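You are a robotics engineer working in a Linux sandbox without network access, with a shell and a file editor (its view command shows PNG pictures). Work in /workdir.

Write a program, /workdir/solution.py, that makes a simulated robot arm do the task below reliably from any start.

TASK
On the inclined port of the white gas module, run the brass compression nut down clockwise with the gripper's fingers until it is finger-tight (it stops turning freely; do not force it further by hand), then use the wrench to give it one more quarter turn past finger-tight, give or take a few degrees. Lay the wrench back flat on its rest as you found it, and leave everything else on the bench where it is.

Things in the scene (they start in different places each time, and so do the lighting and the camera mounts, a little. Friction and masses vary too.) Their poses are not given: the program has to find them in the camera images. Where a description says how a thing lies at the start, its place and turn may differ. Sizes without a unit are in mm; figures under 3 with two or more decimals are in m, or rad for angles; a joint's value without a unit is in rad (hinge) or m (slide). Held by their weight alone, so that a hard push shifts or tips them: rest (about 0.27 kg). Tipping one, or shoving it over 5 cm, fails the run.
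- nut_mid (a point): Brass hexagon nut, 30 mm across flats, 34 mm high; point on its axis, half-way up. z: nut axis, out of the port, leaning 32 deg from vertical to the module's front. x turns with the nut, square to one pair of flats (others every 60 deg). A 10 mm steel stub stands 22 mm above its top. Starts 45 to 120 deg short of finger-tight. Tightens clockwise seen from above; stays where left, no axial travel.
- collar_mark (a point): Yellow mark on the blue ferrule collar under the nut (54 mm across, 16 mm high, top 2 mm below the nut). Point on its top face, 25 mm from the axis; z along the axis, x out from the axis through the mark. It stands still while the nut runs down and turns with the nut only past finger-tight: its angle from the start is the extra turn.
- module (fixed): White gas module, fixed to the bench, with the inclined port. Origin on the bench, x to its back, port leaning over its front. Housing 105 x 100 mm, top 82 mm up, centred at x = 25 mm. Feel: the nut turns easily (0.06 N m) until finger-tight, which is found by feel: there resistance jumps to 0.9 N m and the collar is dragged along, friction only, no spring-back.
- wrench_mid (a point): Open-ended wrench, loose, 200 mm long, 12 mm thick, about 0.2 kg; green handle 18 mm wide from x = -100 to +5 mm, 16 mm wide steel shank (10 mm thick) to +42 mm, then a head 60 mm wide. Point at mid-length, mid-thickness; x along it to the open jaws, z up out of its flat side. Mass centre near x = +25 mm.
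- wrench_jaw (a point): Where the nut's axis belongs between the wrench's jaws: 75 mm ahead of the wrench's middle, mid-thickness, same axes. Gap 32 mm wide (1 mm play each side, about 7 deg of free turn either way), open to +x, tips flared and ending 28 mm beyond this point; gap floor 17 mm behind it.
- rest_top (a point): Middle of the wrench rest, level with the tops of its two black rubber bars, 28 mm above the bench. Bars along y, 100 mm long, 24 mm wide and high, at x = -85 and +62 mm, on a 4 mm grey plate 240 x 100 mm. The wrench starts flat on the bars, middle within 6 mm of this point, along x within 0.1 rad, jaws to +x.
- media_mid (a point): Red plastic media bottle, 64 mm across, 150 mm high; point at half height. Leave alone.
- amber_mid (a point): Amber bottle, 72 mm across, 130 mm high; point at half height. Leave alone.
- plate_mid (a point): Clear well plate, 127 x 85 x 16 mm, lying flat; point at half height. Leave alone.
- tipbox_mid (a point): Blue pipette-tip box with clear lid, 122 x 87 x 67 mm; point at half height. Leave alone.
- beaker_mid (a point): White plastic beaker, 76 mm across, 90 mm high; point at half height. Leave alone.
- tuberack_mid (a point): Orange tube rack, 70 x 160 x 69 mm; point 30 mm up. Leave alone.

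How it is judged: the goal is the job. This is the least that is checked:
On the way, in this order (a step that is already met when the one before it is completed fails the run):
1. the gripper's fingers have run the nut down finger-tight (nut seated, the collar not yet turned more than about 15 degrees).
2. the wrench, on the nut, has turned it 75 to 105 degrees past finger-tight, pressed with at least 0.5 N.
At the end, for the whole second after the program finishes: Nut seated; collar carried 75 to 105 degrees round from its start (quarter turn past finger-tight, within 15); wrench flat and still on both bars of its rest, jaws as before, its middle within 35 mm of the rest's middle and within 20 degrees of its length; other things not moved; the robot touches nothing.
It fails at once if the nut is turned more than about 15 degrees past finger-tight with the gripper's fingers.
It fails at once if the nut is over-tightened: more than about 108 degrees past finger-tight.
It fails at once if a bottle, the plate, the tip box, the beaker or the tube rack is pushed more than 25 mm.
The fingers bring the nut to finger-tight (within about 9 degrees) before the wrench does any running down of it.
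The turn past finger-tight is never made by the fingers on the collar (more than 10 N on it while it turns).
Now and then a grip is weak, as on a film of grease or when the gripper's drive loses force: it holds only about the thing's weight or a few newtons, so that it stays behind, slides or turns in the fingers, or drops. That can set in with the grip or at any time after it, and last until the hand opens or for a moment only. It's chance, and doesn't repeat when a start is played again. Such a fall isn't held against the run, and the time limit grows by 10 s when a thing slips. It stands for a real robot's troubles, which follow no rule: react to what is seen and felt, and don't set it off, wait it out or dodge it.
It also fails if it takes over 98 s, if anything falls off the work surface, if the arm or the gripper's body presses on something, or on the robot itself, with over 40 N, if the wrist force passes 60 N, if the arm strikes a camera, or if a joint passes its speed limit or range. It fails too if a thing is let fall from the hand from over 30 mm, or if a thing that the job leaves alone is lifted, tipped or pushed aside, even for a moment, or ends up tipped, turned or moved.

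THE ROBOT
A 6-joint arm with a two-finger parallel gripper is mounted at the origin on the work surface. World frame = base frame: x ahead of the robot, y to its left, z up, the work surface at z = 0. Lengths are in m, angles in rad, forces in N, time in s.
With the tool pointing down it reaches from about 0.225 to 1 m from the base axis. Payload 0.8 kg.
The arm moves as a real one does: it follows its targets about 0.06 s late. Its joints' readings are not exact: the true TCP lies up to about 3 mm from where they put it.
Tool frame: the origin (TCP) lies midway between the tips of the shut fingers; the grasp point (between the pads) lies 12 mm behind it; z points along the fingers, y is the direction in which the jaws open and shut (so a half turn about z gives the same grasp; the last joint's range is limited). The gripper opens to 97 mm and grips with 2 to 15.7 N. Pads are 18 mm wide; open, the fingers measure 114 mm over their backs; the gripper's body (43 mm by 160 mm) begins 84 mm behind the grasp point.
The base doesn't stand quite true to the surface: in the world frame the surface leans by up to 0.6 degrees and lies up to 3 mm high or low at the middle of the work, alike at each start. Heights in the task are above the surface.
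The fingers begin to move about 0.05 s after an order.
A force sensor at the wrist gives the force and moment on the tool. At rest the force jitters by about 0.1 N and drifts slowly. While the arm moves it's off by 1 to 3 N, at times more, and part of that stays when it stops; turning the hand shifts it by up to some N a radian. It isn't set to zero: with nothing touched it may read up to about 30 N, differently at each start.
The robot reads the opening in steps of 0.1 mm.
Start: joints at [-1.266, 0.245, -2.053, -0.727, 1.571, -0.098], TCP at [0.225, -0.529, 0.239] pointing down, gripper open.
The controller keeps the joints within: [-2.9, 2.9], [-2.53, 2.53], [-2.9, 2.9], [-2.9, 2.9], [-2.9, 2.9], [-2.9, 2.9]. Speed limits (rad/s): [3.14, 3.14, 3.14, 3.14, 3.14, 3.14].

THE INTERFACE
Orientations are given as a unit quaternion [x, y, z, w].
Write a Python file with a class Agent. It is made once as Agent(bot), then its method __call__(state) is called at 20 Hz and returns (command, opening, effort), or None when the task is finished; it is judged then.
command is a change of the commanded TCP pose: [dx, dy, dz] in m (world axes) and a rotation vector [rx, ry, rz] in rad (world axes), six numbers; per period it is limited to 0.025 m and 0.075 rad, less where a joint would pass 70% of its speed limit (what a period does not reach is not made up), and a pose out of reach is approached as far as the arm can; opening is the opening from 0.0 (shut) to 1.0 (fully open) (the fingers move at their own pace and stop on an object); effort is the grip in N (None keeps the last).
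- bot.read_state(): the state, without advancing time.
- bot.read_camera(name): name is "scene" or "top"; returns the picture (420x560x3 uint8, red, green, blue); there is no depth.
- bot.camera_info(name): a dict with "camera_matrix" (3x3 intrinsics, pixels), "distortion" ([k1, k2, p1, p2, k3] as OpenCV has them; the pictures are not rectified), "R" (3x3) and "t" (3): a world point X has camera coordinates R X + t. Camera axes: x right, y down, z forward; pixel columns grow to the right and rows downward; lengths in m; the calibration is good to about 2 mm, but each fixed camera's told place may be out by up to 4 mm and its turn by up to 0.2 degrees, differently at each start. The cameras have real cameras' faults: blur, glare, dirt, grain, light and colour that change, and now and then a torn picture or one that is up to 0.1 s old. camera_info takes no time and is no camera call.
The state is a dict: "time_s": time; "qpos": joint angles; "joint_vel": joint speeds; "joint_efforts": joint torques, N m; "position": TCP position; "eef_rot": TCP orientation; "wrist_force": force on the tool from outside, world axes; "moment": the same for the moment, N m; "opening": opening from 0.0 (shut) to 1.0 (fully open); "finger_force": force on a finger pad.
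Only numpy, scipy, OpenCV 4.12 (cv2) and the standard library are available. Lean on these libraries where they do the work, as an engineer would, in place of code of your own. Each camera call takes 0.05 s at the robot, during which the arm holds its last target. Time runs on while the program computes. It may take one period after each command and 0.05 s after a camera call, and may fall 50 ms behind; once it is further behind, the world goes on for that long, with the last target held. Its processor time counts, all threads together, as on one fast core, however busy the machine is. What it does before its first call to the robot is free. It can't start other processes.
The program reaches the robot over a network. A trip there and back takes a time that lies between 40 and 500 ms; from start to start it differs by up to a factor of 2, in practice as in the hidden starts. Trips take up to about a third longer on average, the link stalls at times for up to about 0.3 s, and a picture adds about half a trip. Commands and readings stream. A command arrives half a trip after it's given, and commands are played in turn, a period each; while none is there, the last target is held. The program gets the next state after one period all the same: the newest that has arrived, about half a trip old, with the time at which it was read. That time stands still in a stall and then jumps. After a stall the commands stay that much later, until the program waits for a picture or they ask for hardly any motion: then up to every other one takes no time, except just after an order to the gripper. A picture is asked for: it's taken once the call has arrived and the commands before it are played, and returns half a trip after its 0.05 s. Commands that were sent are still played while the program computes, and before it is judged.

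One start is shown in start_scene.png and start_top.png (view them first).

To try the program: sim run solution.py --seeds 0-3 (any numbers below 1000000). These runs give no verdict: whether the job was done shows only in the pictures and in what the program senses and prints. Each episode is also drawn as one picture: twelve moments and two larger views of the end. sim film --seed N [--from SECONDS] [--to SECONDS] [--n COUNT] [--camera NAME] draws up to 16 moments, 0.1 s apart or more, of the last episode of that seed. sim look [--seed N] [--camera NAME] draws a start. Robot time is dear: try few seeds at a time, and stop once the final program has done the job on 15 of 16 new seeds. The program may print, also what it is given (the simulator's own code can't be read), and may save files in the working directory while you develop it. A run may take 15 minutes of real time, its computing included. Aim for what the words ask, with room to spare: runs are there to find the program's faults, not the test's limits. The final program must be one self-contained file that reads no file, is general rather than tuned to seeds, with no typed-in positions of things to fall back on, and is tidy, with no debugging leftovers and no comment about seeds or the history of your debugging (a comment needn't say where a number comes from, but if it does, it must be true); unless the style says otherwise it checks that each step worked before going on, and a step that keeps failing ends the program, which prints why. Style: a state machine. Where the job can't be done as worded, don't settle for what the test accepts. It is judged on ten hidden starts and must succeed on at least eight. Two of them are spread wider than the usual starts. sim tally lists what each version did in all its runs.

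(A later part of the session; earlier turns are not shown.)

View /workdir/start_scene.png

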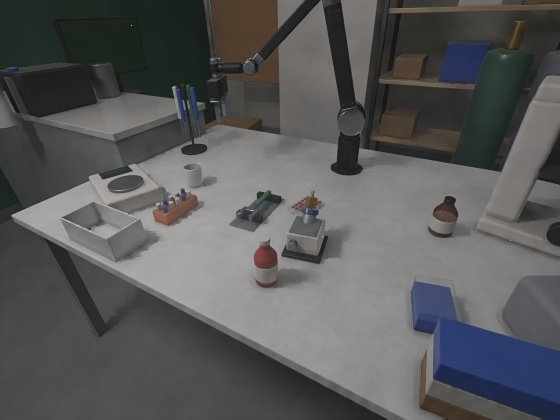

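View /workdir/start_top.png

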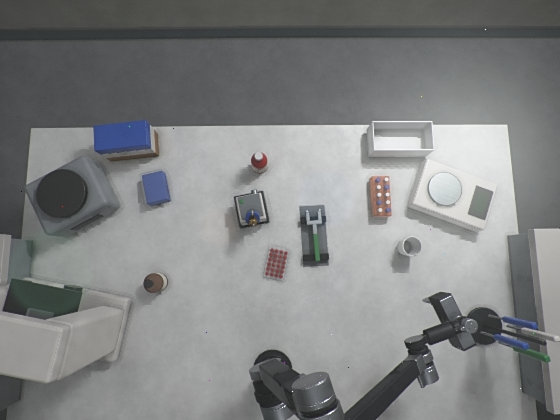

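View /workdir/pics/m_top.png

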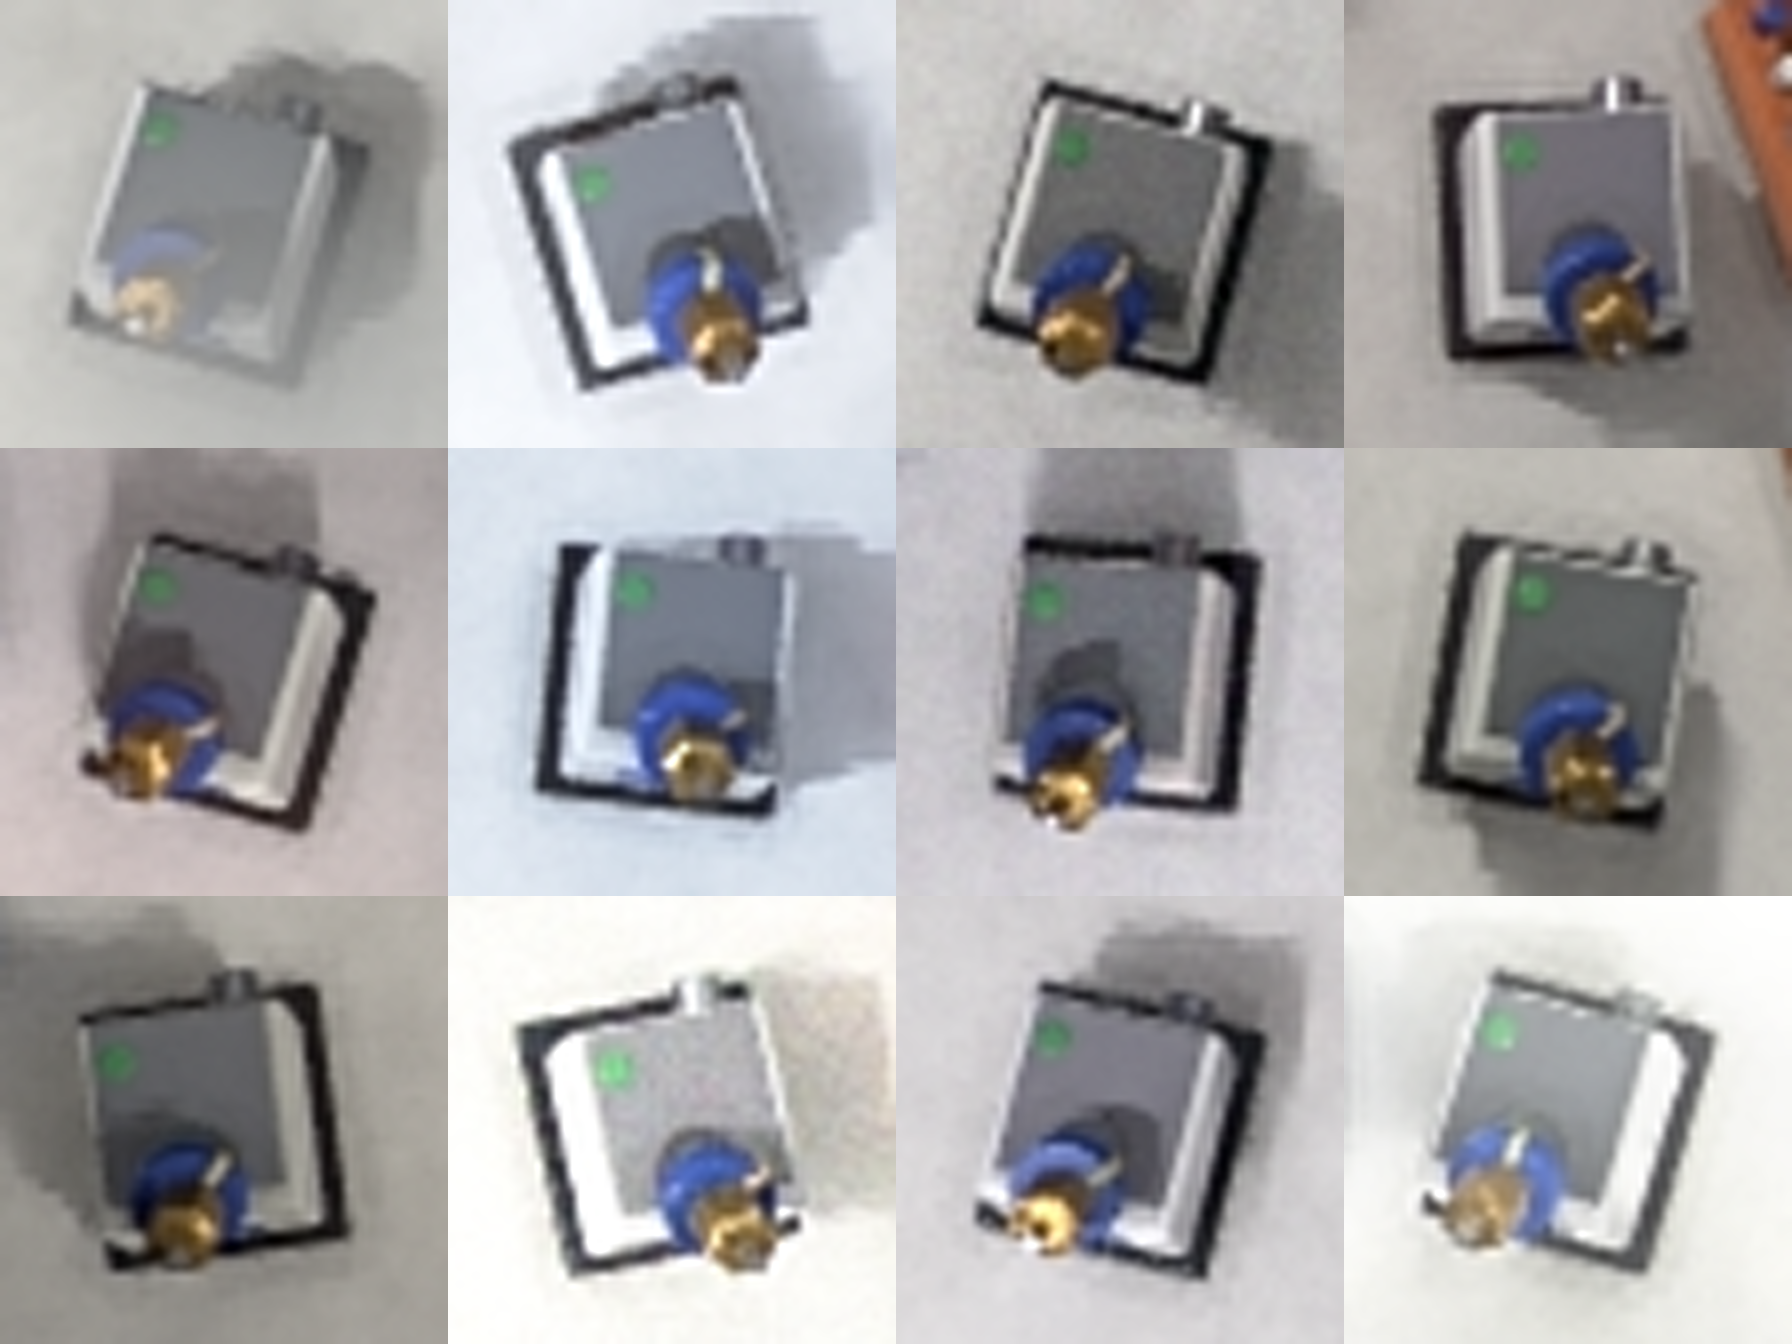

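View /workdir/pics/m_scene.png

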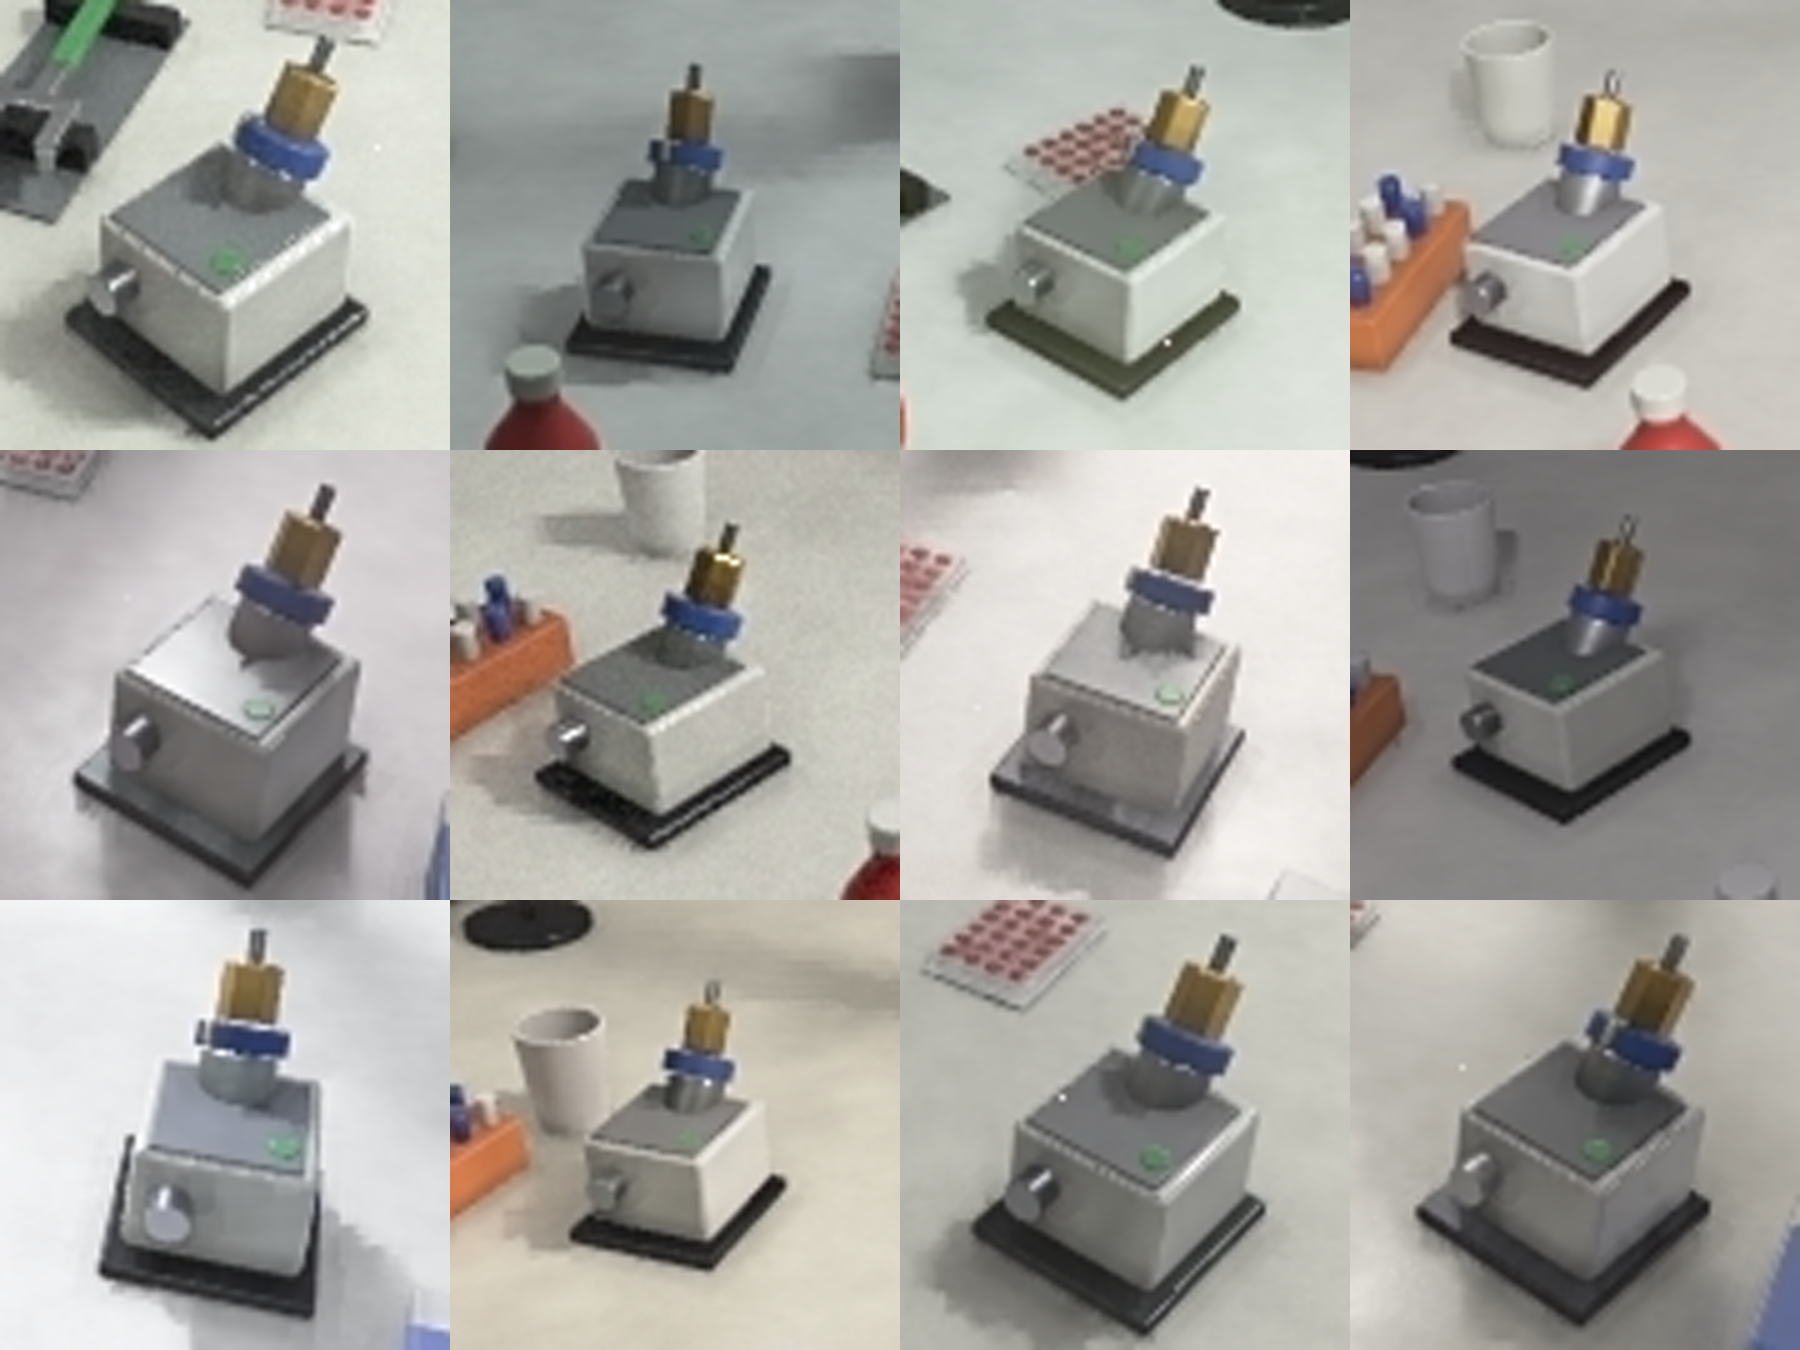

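```bash
cd /workdir; cat > vis.py <<'E'
import cv2
import numpy as np
from scipy.spatial.transform import Rotation as Rot

cv2.setNumThreads(1)
MM, DEG = 1e-3, np.pi / 180
EX, EY, EZ = np.eye(3)


def turn(axis, angle):
    return Rot.from_rotvec(np.asarray(axis) * angle).as_matrix()


class View:
    """A picture (the median of a few frames) together with its camera's calibration."""

    def __init__(self, bot, name, frames):
        info = bot.camera_info(name)
        self.K, self.dist, self.R, self.t = (
            np.asarray(info[k], float) for k in ("camera_matrix", "distortion", "R", "t"))
        self.centre = -self.R.T @ self.t
        self.image = np.median([bot.read_camera(name) for _ in range(frames)], 0).astype(np.float32)
        bench = np.median(self.sample(self.image, bench_grid(0.0, 0.02)).reshape(-1, 3), 0)
        self.image /= bench.astype(np.float32)
        r, g, b = cv2.split(cv2.GaussianBlur(self.image, (0, 0), 0.7))
        level = (r + g + b) / 3 + 0.15
        self.green = (g - np.maximum(r, b)) / level
        self.blue = (b - np.maximum(r, g)) / level
        self.brass = np.minimum(g - b, 1.5 * (r - b)) / level

    def project(self, points):
        c = points @ self.R.T + self.t
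        x, y = c[..., 0] / c[..., 2], c[..., 1] / c[..., 2]
        k1, k2, p1, p2, k3 = self.dist
        r2 = x * x + y * y
        s = 1 + r2 * (k1 + r2 * (k2 + r2 * k3)) + 2 * (p1 * y + p2 * x)
        return np.stack([(x * s + p2 * r2) * self.K[0, 0] + self.K[0, 2],
                         (y * s + p1 * r2) * self.K[1, 1] + self.K[1, 2]], -1)

    def sample(self, picture, points):
        """Values of a picture at a 2-D array of world points."""
        return cv2.remap(picture, self.project(points).astype(np.float32), None, cv2.INTER_LINEAR)


def bench_grid(height, step):
    x, y = np.meshgrid(np.arange(0.25, 1.0, step), np.arange(-0.65, 0.65, step), indexing="ij")
    return np.stack([x, y, np.full_like(x, height)], -1)


def prism(outline, z0, z1, R=np.eye(3), origin=np.zeros(3)):
    """A convex prism (mm in, m out) as its two rings of corners; the outline runs anticlockwise."""
    rings = np.array([[(x, y, z) for x, y in outline] for z in (z0, z1)]) * MM
    return rings @ R.T + origin


def box(x0, x1, y0, y1, z0, z1):
    return prism([(x0, y0), (x1, y0), (x1, y1), (x0, y1)], z0, z1)


def cylinder(radius, z0, z1, R, origin):
    a = np.arange(16) * np.pi / 8
    return prism(radius * np.c_[np.cos(a), np.sin(a)], z0, z1, R, origin)


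def placed(solids, R, origin):
    return [s @ R.T + origin for s in solids]


class Patch:
    """Compares part of a picture with solids drawn back to front, each face in the colour that suits it best."""
    ZOOM = 4

    def __init__(self, view, solids):
        self.view = view
        uv = view.project(np.concatenate([s.reshape(-1, 3) for s in solids]))
        size = np.array(view.image.shape[1::-1])
        self.lo = np.clip(uv.min(0).astype(int) - 6, 0, size - 2)
        hi = np.clip(uv.max(0).astype(int) + 8, self.lo + 2, size)
        self.image = cv2.GaussianBlur(view.image[self.lo[1]:hi[1], self.lo[0]:hi[0]], (0, 0), 0.6)
        self.fine = cv2.resize(view.image[self.lo[1]:hi[1], self.lo[0]:hi[0]], None, fx=self.ZOOM, fy=self.ZOOM)

    def labels(self, solids, shift):
        out = np.zeros(self.fine.shape[:2], np.uint8)
        for i, s in enumerate(solids):
            uv = (self.view.project(s) + shift - self.lo + 0.5) * self.ZOOM - 0.5
            uv = np.rint(uv * 16).astype(np.int32)
            cv2.fillConvexPoly(out, cv2.convexHull(uv.reshape(-1, 2)), 6 * i + 1, shift=4)
            faces = [uv[1]]
            if s.shape[1] == 4:
                faces += [uv[[0, 0, 1, 1], [k - 1, k, k, k - 1]] for k in range(4)]
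            for k, face in enumerate(faces):
                if cv2.contourArea(face, True) < 0:
                    cv2.fillConvexPoly(out, face, 6 * i + 2 + k, shift=4)
        return out

    def shrink(self, fine):
        small = cv2.resize(fine, self.image.shape[1::-1], interpolation=cv2.INTER_AREA)
        return cv2.GaussianBlur(small, (0, 0), 0.8)

    def learn_colours(self, labels):
        def means(fine):
            count = np.bincount(labels.ravel(), minlength=256) + 1e-6
            return np.stack([np.bincount(labels.ravel(), c.ravel(), 256) / count for c in cv2.split(fine)], -1)

        free = (self.shrink((labels == 0).astype(np.float32)) > 0.97).astype(np.float32) + 1e-4
        self.ground = (cv2.GaussianBlur(self.image * free[..., None], (0, 0), 2.5)
                       / cv2.GaussianBlur(free, (0, 0), 2.5)[..., None])
        self.palette = np.c_[means(self.fine), np.zeros(256)].astype(np.float32)
        self.palette[0] = 0, 0, 0, 1
        left = cv2.resize(self.error(labels), None, fx=self.ZOOM, fy=self.ZOOM)
        self.palette[1:, :3] -= 1.3 * means(left)[1:]

    def error(self, labels):
        drawn = self.shrink(self.palette.take(labels, 0))
        return drawn[..., :3] + drawn[..., 3:] * self.ground - self.image


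def fit_model(views, model, start, steps, spread, rounds=8):
    """Fits model(parameters) -> solids to the pictures; returns the parameters and the misfit.

    Robust Gauss-Newton; `spread` is how far each parameter is expected to lie from `start`,
    and each picture may shift a little to take up its camera's calibration error."""
    n = len(start)
    prior = np.r_[start, np.zeros(2 * len(views))]
    steps = np.r_[steps, np.full(2 * len(views), 0.25)]
    stiffness = np.r_[spread, np.full(2 * len(views), 0.9)] ** -2.0
    patches = [Patch(v, model(start)) for v in views]
    p = prior.copy()
    for _ in range(rounds):
        H, g, misfit = np.diag(stiffness), stiffness * (p - prior), 0.0
        for i, patch in enumerate(patches):
            own = [*range(n), n + 2 * i, n + 2 * i + 1]

            def draw(q):
                return patch.labels(model(q[:n]), q[own[n:]])

            patch.learn_colours(draw(p))
            e = patch.error(draw(p)).ravel()
            J = np.array([(patch.error(draw(p + d)) - patch.error(draw(p - d))).ravel() / (2 * d.sum())
                          for d in np.diag(steps)[own]])
            weight = 1 / (0.1 ** 2 + e ** 2) / 4
            H[np.ix_(own, own)] += (J * weight) @ J.T
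            g[own] += (J * weight) @ e
            misfit += np.mean(e ** 2) / patch.image.var((0, 1)).mean() / len(patches)
        p -= 1.4 * np.linalg.solve(H, g)
    fit_model.last = p, patches
    return p[:n], misfit


PORT = turn(EY, -32 * DEG)
def module_solids(g):
    bx0,bx1,by,bz,lx0,lx1,ly,nx,nz,ledx,ledy,boss,ky,kz=g
    NUT=np.array([nx,0,nz])*MM
    return [box(bx0,bx1,-by,by,0,bz), box(-27.5,77.5,-50,50,bz,81), box(lx0,lx1,-ly,ly,81,82.5),
      cylinder(11,0,18,turn(EY,90*DEG),np.array([77.5,ky,kz])*MM),
      cylinder(7,0,2,np.eye(3),np.array([ledx,ledy,83])*MM),
      cylinder(boss,-58,-35,PORT,NUT),cylinder(27,-35,-19,PORT,NUT),cylinder(16.3,-17,17,PORT,NUT),cylinder(5,17,39,PORT,NUT)]
G0=np.array([-40,90,60,8,-20,72,44,-28,135,56,28,20,-22,48.])

def guess_module(views,g=G0):
    step=0.004
    NUT=np.array([g[7],0,g[8]])*MM
    marks=[("brass",NUT,0.3,1),("blue",NUT+PORT@np.array([20,0,-24])*MM,0.3,1),("green",np.array([g[9],g[10],84])*MM,0.12,1)]
    maps=[]
    for colour,at,full,w in marks:
        grid=bench_grid(at[2],step)
        m=[cv2.GaussianBlur(cv2.dilate(np.clip(v.sample(getattr(v,colour),grid)/full,0,1),np.ones((3,3))),(0,0),1.5) for v in views]
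        maps.append(sum(np.log(x+0.15) for x in m))
    best=(-np.inf,)
    for yaw in np.arange(-90,91,4)*DEG:
        score=0
        for (_,at,_,_),m in zip(marks,maps):
            dx,dy,_=turn(EZ,yaw)@at/step
            score=score+cv2.warpAffine(m,np.float32([[1,0,-dy],[0,1,-dx]]),m.shape[::-1],borderValue=-9)
        k=np.unravel_index(score.argmax(),score.shape)
        best=max(best,(score[k],*grid[k][:2],0.0,yaw))
    return best
E
cat > dev.py <<'E'
import pickle,numpy as np,cv2
class Bot:
    def __init__(s,seed): s.d=pickle.load(open(f'data/s{seed}.pkl','rb')); s.n=0
    def camera_info(s,c): return s.d[c+'_info']
    def read_camera(s,c): s.n+=1; return s.d[c][s.n%len(s.d[c])]
def overlay(patch,solids,shift,size=400):
    L=patch.labels(solids,shift); f=size/max(L.shape)
    L=cv2.resize(L,None,fx=f,fy=f,interpolation=cv2.INTER_NEAREST)
    im=np.clip(cv2.resize(patch.fine,L.shape[::-1])*190,0,255).astype(np.uint8)
    e=(L!=np.roll(L,1,0))|(L!=np.roll(L,1,1)); im[e]=(255,0,0)
    o=np.zeros((size+2,size+2,3),np.uint8); o[:im.shape[0],:im.shape[1]]=im; return o
def sheet(ims,n,f):
    ims=list(ims)
    while len(ims)%n: ims.append(ims[0]*0)
    cv2.imwrite(f,np.vstack([np.hstack(ims[i:i+n]) for i in range(0,len(ims),n)])[...,::-1])
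E
cat > t1.py <<'E'
from vis import *; from dev import *; import time
np.set_printoptions(precision=1,suppress=True,linewidth=200)
ims=[];Gs=[]
for s in range(12):
    b=Bot(s); V=[View(b,c,3) for c in('top','scene')]
    t=time.time(); g=guess_module(V); t1=time.time()-t
    m=lambda p:placed(module_solids(G0),turn(EZ,p[3]),p[:3])
    p,mis=fit_model(V,m,np.array(g[1:]),[1e-3]*3+[.02],[.02,.02,.004,.3],5)
    m=lambda p:placed(module_solids(p[4:]),turn(EZ,p[3]),p[:3])
    p[2]=0
    p,mis=fit_model(V,m,np.r_[p,G0],[1e-3]*3+[.02]+[1]*14,[.02,.02,.004,.3]+[6]*14,14)
    P,pa=fit_model.last; k=np.array([1e3,1e3,1e3,1/DEG])
    print(s,round(g[0],2),np.array(g[1:])*k,p[:4]*k,p[4:],P[-4:],round(mis,3)); Gs.append(p[4:])
    if s<6: ims+=[overlay(pa[0],m(p),P[-4:-2]),overlay(pa[1],m(p),P[-2:])]
print(np.median(Gs,0),np.std(Gs,0))
sheet(ims,4,'pics/o.png')
E
OMP_NUM_THREADS=1 python3 t1.py
```

View /workdir/pics/o.png

```text
0 -1.62 [706. 122.   0. -18.] [698.3 118.5  -2.9 -16.6] [-30.2  99.3  59.9  15.4 -13.4  79.3  42.9 -29.  128.   60.   31.   22.  -15.8  44.7] [-0.4 -2.4 -0.7 -1.6] 0.055
1 -0.4 [ 482. -126.    0.   14.] [ 478.7 -135.5   -0.4   15.3] [-33.6  96.9  60.6  16.6 -15.9  74.3  42.3 -28.3 128.   55.9  30.9  22.2 -23.   52.2] [-1.4 -0.4 -1.   0.5] 0.057
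2 0.41 [526.  78.   0. -14.] [525.3  77.1   1.6 -14.2] [-33.8  94.8  59.6  15.3 -13.8  73.   41.8 -30.2 126.7  56.   30.3  23.5 -21.2  53. ] [ 1.2  0.1 -0.  -1. ] 0.053
3 0.22 [ 614. -270.    0.    2.] [ 611.5 -271.1    2.4    2.7] [-36.9  94.2  59.2  15.9 -16.7  73.1  42.8 -32.1 128.9  56.2  30.7  24.4 -23.   50.4] [ 0.9 -1.1 -0.8  0.1] 0.079
4 -0.63 [626. 254.   0. -10.] [604.6 248.6 -10.8 -14.6] [-33.9  96.5  60.2  12.9 -11.8  73.3  42.4 -31.1 132.   52.7  36.6  22.1 -26.   56.9] [-1.9 -5.5  0.9  2.4] 0.082
5 0.36 [ 642. -254.    0.  -10.] [ 645.3 -259.1   -4.8   -7.4] [-34.6  95.7  60.5  15.9 -16.1  75.3  43.7 -29.8 128.4  55.2  30.1  22.1 -26.1  49.5] [-0.1 -0.5 -0.7 -2.2] 0.058
6 -0.94 [514. 230.   0.  -2.] [500.  233.3 -10.   -4.2] [-33.8  96.   61.1  10.1 -13.6  74.3  42.6 -30.3 130.9  50.   29.   22.9 -27.   51. ] [ 0.3 -3.  -1.   0. ] 0.035
7 0.37 [ 538. -262.    0.  -10.] [ 537.5 -265.2    2.9   -9.3] [-35.3  93.7  58.9  17.2 -16.7  73.   42.3 -32.  128.4  56.4  29.7  19.8 -24.3  49.5] [ 0.4 -1.  -0.1 -0.5] 0.053
8 0.01 [562. 266.   0.  14.] [551.1 267.3  -8.8   9.4] [-36.   94.1  59.   18.8 -18.4  75.   42.2 -28.6 131.7  54.7  31.   21.4 -15.2  55. ] [ 0.4 -2.3 -0.7  0.2] 0.065
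9 -0.24 [ 514. -290.    0.    6.] [ 510.  -296.     1.4    9.3] [-33.5  94.4  58.9  15.1 -13.9  72.3  42.3 -28.4 128.8  56.   29.4  22.3 -23.   38.8] [-0.3 -2.4  0.1  0. ] 0.05
10 0.19 [630. 210.   0. -10.] [626.7 212.3  -7.  -12.2] [-33.8  95.5  59.3  18.5 -16.   75.7  42.7 -30.7 128.6  57.6  30.9  23.  -20.9  58.7] [ 1.1 -0.3 -0.3 -1.8] 0.042
11 -0.66 [594. 250.   0. -18.] [588.5 239.6  -8.  -16. ] [-34.8  93.8  57.3  26.7 -18.3  73.1  42.5 -30.5 132.3  52.8  26.   23.3 -15.7  53.5] [-0.9 -1.   0.2  0.5] 0.045
[-33.8  95.1  59.5  15.9 -15.9  73.8  42.4 -30.3 128.7  56.   30.5  22.3 -23.   51.6] [1.6 1.5 1.  3.8 2.  1.8 0.4 1.3 1.8 2.5 2.3 1.1 4.  5.1]
```

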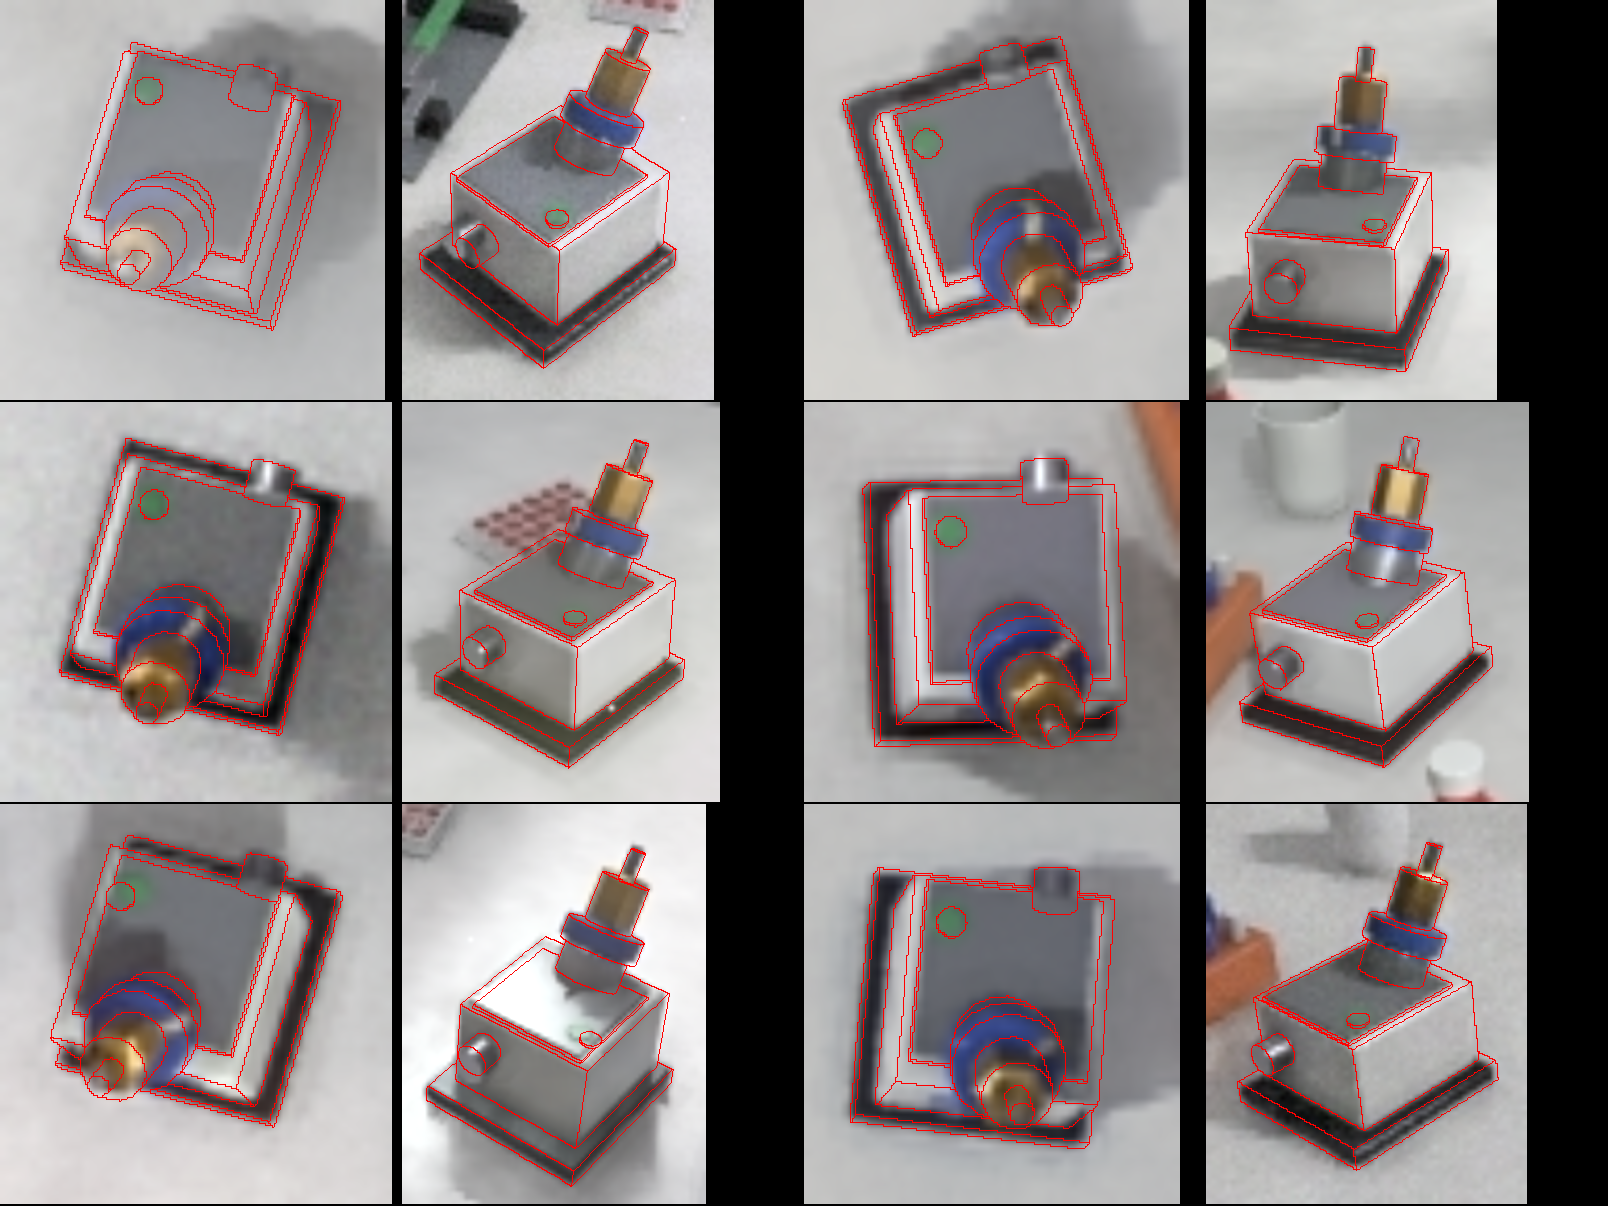

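```bash
cd /workdir; python3 - <<'E'
s=open('vis.py').read()
s=s.replace("boss,ky,kz=g","boss,ky,kz,hx0,hx1,hy,hz=g").replace("box(-27.5,77.5,-50,50,bz,81), box(lx0,lx1,-ly,ly,81,82.5)","box(hx0,hx1,-hy,hy,bz,hz), box(lx0,lx1,-ly,ly,hz,83)")
s=s.replace("[-40,90,60,8,-20,72,44,-28,135,56,28,20,-22,48.]","[-40,90,60,10,-20,70,42.4,-34,128,52,30,22,-23,50.,-27.5,77.5,50,81]")
s=s.replace("boss,-58","boss,-60")
open('vis.py','w').write(s)
E
cat > t1.py <<'E'
from vis import *; from dev import *; import time
from multiprocessing import Pool
np.set_printoptions(precision=1,suppress=True,linewidth=220)
def one(a):
    s,G=a
    b=Bot(s); V=[View(b,c,3) for c in('top','scene')]
    t=time.time(); g=guess_module(V,G); t1=time.time()-t
    m=lambda p:placed(module_solids(G),turn(EZ,p[3]),p[:3])
    p0,mis=fit_model(V,m,np.array(g[1:]),[1e-3]*3+[.02],[.02,.02,.004,.3],12)
    P0,pa=fit_model.last
    ims=[overlay(pa[0],m(p0),P0[-4:-2]),overlay(pa[1],m(p0),P0[-2:])]
    m=lambda p:placed(module_solids(p[4:]),turn(EZ,p[3]),p[:3])
    p,mis=fit_model(V,m,np.r_[p0,G],[1e-3]*3+[.02]+[1]*18,[.02,.02,.004,.3]+[3]*18,8)
    return g,p0,p,P0[-4:],mis,ims
G=G0;k=np.array([1e3,1e3,1e3,1/DEG])
for it in range(3):
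    r=Pool(4).map(one,[(s,G) for s in range(12)])
    Gs=np.array([x[2][4:] for x in r]);G=np.median(Gs,0);print(G,'\n',Gs.std(0))
for g,p0,p,sh,mis,_ in r: print(round(g[0],2),np.array(g[1:])*k,p0*k,p[:4]*k,sh,round(mis,3))
sheet(sum([r[i][5] for i in (0,4,6,8,9,11)],[]),4,'pics/o.png')
E
OMP_NUM_THREADS=1 python3 t1.py
```

View /workdir/pics/o.png

```text
[-37.1  92.4  59.5  14.3 -19.1  69.9  43.  -33.2 129.   52.5  30.3  22.2 -23.7  50.7 -28.8  73.9  48.1  76. ] 
 [1.3 0.7 0.6 2.3 1.4 1.3 0.7 1.4 1.2 0.7 1.2 2.3 2.3 3.6 1.3 2.  0.9 2.1]
[-36.1  92.9  59.   14.6 -18.5  70.4  42.7 -32.4 129.   53.1  30.4  22.3 -24.1  51.7 -29.2  73.8  48.5  75.9] 
 [1.4 1.3 0.8 2.3 1.4 2.7 1.  1.3 1.2 1.2 0.7 1.8 1.7 1.3 3.  1.8 0.7 1. ]
[-36.   93.3  59.   14.1 -17.6  68.9  42.8 -32.5 128.7  53.8  30.6  22.1 -24.6  51.9 -28.9  73.9  48.1  76. ] 
 [1.1 0.9 0.7 2.4 1.5 3.3 0.9 1.1 1.4 2.1 1.  2.1 1.6 1.6 2.3 1.8 0.9 1.5]
-1.79 [710. 122.   0. -22.] [705.4 115.    1.9 -16.7] [713.4 116.3   7.1 -16.8] [-0.8 -1.8  0.7 -0.5] 0.057
-0.25 [ 486. -130.    0.   14.] [ 488.5 -134.     8.2   15.5] [ 483.7 -132.7    1.1   15.4] [-1.6  1.5 -0.   1.7] 0.056
0.57 [526.  78.   0. -18.] [519.7  72.1   0.6 -14.3] [524.   73.7  -2.  -14.2] [ 0.1 -1.9  0.5  0.7] 0.053
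0.28 [ 618. -274.    0.    2.] [ 610.8 -276.6   -0.1    2.7] [ 611.6 -276.2   -1.8    2.7] [-0.6 -1.7  0.1  0.4] 0.077
-0.54 [626. 254.   0. -14.] [620.3 254.3   1.6 -14.7] [625.6 254.2   9.  -14.8] [ 0.3 -1.8 -0.2  2. ] 0.074
0.41 [ 646. -258.    0.  -10.] [ 649.1 -266.4   -7.1   -7.2] [ 645.9 -266.    -8.7   -7.3] [-2.   0.   1.1 -2. ] 0.062
-0.7 [514. 230.   0.  -2.] [514.2 232.    3.9  -4.2] [508.6 236.2   2.1  -4.3] [ 0.7  0.2 -0.1  1.6] 0.033
0.32 [ 542. -266.    0.  -10.] [ 535.9 -270.    -0.1   -9.5] [ 537.8 -270.5   -2.8   -9.2] [-0.7 -1.8  0.4 -0.4] 0.049
0.37 [562. 266.   0.  10.] [554.4 272.4  -5.3   9.3] [552.6 270.9  -3.1   9.2] [ 1.9 -1.7 -2.3 -0. ] 0.063
-0.25 [ 518. -294.    0.   10.] [ 511.3 -300.7   -3.5    9.6] [ 512.8 -299.6   -2.7    9.4] [-1.6 -2.8  0.8 -0.5] 0.044
0.39 [630. 210.   0. -14.] [627.9 207.3  -2.5 -12.2] [629.3 209.7  -0.5 -12.2] [ 0.2 -0.5  1.   0.1] 0.039
-0.4 [594. 246.   0. -18.] [590.8 239.8  -2.1 -16.2] [591.6 240.7   1.  -16.1] [-0.7 -0.9 -0.3  1.1] 0.041
```

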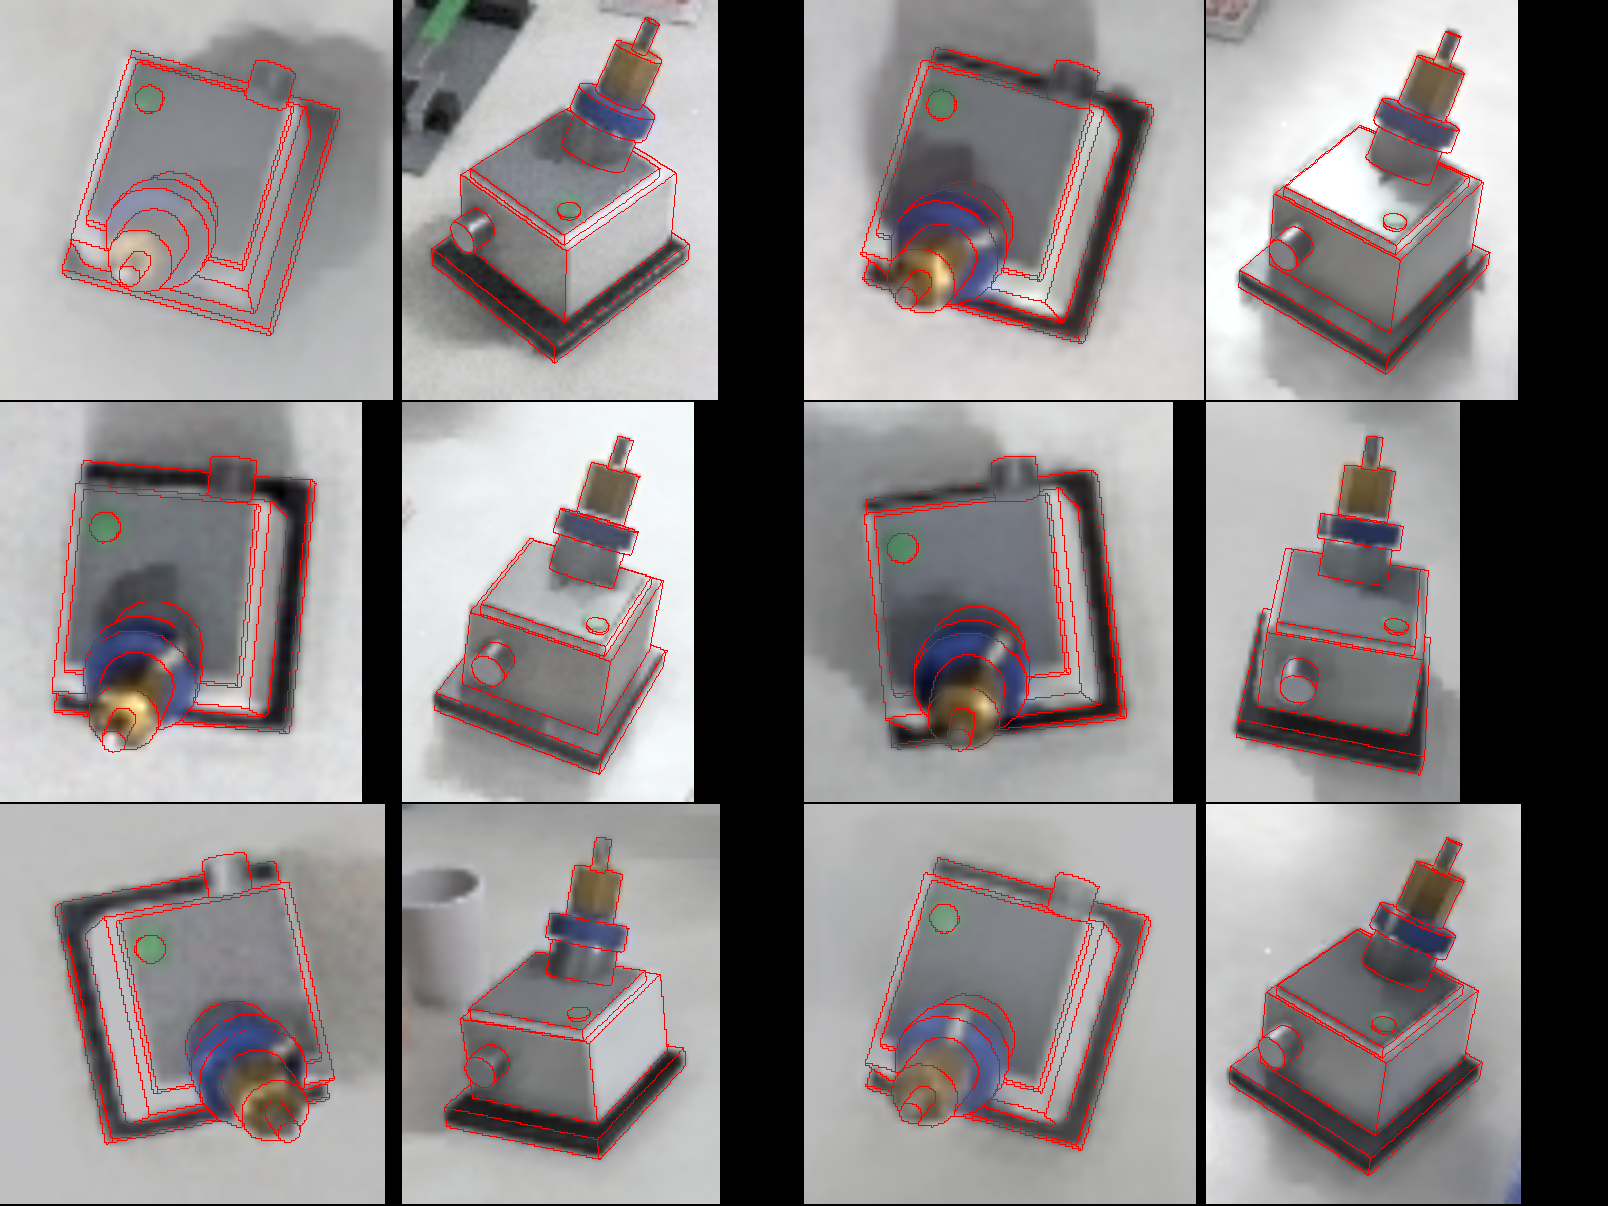

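```bash
cd /workdir; python3 - <<'E'
s=open('vis.py').read()
s=s[:s.index('def fit_model')]
s=s.replace("def labels(self, solids, shift)","def labels(self, solids)").replace(" + shift - self.lo"," - self.lo")
s+='''def fit_module(view, start):
    """Refines the module's (x, y, yaw) in one picture by robust Gauss-Newton; also returns the misfit."""
    def model(q):
        return placed(MODULE, turn(EZ, q[2]), np.r_[q[:2], 0.0])

    patch, pose = Patch(view, model(start)), np.array(start)
    for _ in range(12):
        labels = patch.labels(model(pose))
        patch.learn_colours(labels)
        e = patch.error(labels).ravel()
        J = np.array([(patch.error(patch.labels(model(pose + d))) - patch.error(patch.labels(model(pose - d)))).ravel()
                      / (2 * d.sum()) for d in np.diag([1.5 * MM, 1.5 * MM, 0.025])])
        weighted = J / (0.15 ** 2 + e ** 2)
        change = -1.5 * np.linalg.lstsq(weighted @ J.T, weighted @ e, rcond=None)[0]
        pose += change
        if np.all(np.abs(change) < [0.2 * MM, 0.2 * MM, 0.1 * DEG]):
            break
    return pose, np.mean(e ** 2) / patch.image.var((0, 1)).mean()


def guess_module(views):
    """The (x, y, yaw) at which brass nut, blue collar and green lamp show up best in the pictures."""
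    step = 4 * MM
    marks = [("brass", NUT_MID, 0.3), ("blue", NUT_MID + PORT @ [0.020, 0, -0.024], 0.3), ("green", LAMP, 0.12)]
    maps = []
    for colour, at, full in marks:
        grid = bench_grid(at[2], step)
        seen = [np.clip(v.sample(getattr(v, colour), grid) / full, 0, 1) for v in views]
        maps.append(sum(np.log(cv2.GaussianBlur(cv2.dilate(m, None), (0, 0), 1.5) + 0.15) for m in seen))
    best = (-np.inf,)
    for yaw in np.arange(-90, 91, 4) * DEG:
        score = 0
        for (_, at, _), m in zip(marks, maps):
            dx, dy, _ = turn(EZ, yaw) @ at / step
            score = score + cv2.warpAffine(m, np.float32([[1, 0, -dy], [0, 1, -dx]]), m.shape[::-1], borderValue=-9)
        k = np.unravel_index(score.argmax(), score.shape)
        best = max(best, (score[k], *grid[k][:2], yaw))
    return np.array(best[1:])

PORT = turn(EY, -32 * DEG)
NUT_MID = np.array([-32.5, 0, 129]) * MM
LAMP = np.array([53, 30.5, 83]) * MM
MODULE = [box(-36, 93, -59, 59, 0, 14), box(-29, 74, -48.5, 48.5, 14, 76), box(-18.5, 70, -43, 43, 76, 83),
          cylinder(11, 0, 18, turn(EY, 90 * DEG), np.array([77.5, -24, 51.5]) * MM), cylinder(7, 0, 2, np.eye(3), LAMP),
          cylinder(22, -60, -35, PORT, NUT_MID), cylinder(27, -35, -19, PORT, NUT_MID),
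          cylinder(16.3, -17, 17, PORT, NUT_MID), cylinder(5, 17, 39, PORT, NUT_MID)]


def find_handle(view, height):
    """Middle and direction (either way round) of the green handle, taken to lie level at a height; or None."""
    step = 2 * MM
    grid = bench_grid(height, step)
    r, g, b = cv2.split(view.sample(view.image, grid))
    chroma = cv2.GaussianBlur(g - np.maximum(r, b), (0, 0), 1.0)
    bar = cv2.morphologyEx(cv2.GaussianBlur(np.maximum(chroma, 0), (0, 0), 6), cv2.MORPH_TOPHAT, np.ones((31, 31)))
    return grid, chroma
'''
open('vis.py','w').write(s)
E
cat > t2.py <<'E'
from vis import *; from dev import *; import time
np.set_printoptions(precision=1,suppress=True,linewidth=220)
k=np.array([1e3,1e3,1/DEG]);ims=[]
for s in range(12):
    b=Bot(s); t=time.time();V=[View(b,c,3) for c in('top','scene')];t1=time.time()
    g=guess_module(V);t2=time.time();r=[fit_module(v,g) for v in V];t3=time.time()
    print(s,g*k,r[0][0]*k,(r[1][0]-r[0][0])*k,'%.3f %.3f'%(r[0][1],r[1][1]),'t %.2f %.2f %.2f'%(t1-t,t2-t1,t3-t2))
    for v in V:
        g,c=find_handle(v,.036); ims.append(cv2.resize(np.repeat(np.clip(c*700+20,0,255).astype(np.uint8)[...,None],3,2),None,fx=.6,fy=.6))
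sheet(ims,4,'pics/o.png')
E
OMP_NUM_THREADS=1 python3 t2.py
```

View /workdir/pics/o.png

```text
0 [710. 118. -18.] [713.4 117.9 -16.6] [-12.5  -3.   -0.3] 0.072 0.050 t 0.10 0.10 0.25
1 [ 486. -130.   14.] [ 483.6 -128.2   15.7] [ 3.4 -7.1 -0.4] 0.063 0.042 t 0.10 0.10 0.17
2 [526.  78. -18.] [527.6  71.7 -14.2] [-6.2  2.7 -0.3] 0.079 0.036 t 0.07 0.10 0.17
3 [ 618. -274.    2.] [ 618.  -274.3    2.7] [-5.8 -0.5 -0.1] 0.066 0.081 t 0.08 0.10 0.14
4 [626. 254. -14.] [627.9 253.9 -14.7] [-1.4  2.2  0.3] 0.049 0.103 t 0.06 0.10 0.20
5 [ 646. -258.  -10.] [ 647.7 -257.4   -7.3] [-2.7 -6.9  0. ] 0.054 0.048 t 0.11 0.12 0.25
6 [514. 230.  -2.] [513.5 229.7  -4.3] [3.  3.2 0.1] 0.037 0.033 t 0.10 0.12 0.10
7 [ 542. -266.  -10.] [ 543.1 -267.3   -9.3] [-10.2  -3.2  -0.4] 0.048 0.052 t 0.08 0.11 0.20
8 [562. 266.  10.] [560.8 264.7   9.5] [ 2.8  2.9 -0.1] 0.071 0.053 t 0.09 0.13 0.12
9 [ 518. -294.   10.] [ 522.4 -294.6    9.8] [-11.7  -1.8  -0.5] 0.049 0.038 t 0.10 0.13 0.15
10 [630. 210. -14.] [629.4 206.3 -12.4] [0.  4.4 0.1] 0.044 0.039 t 0.10 0.13 0.13
11 [594. 246. -18.] [594.2 242.4 -16.2] [ 3.2 -0.9  0.4] 0.049 0.035 t 0.09 0.13 0.21
```

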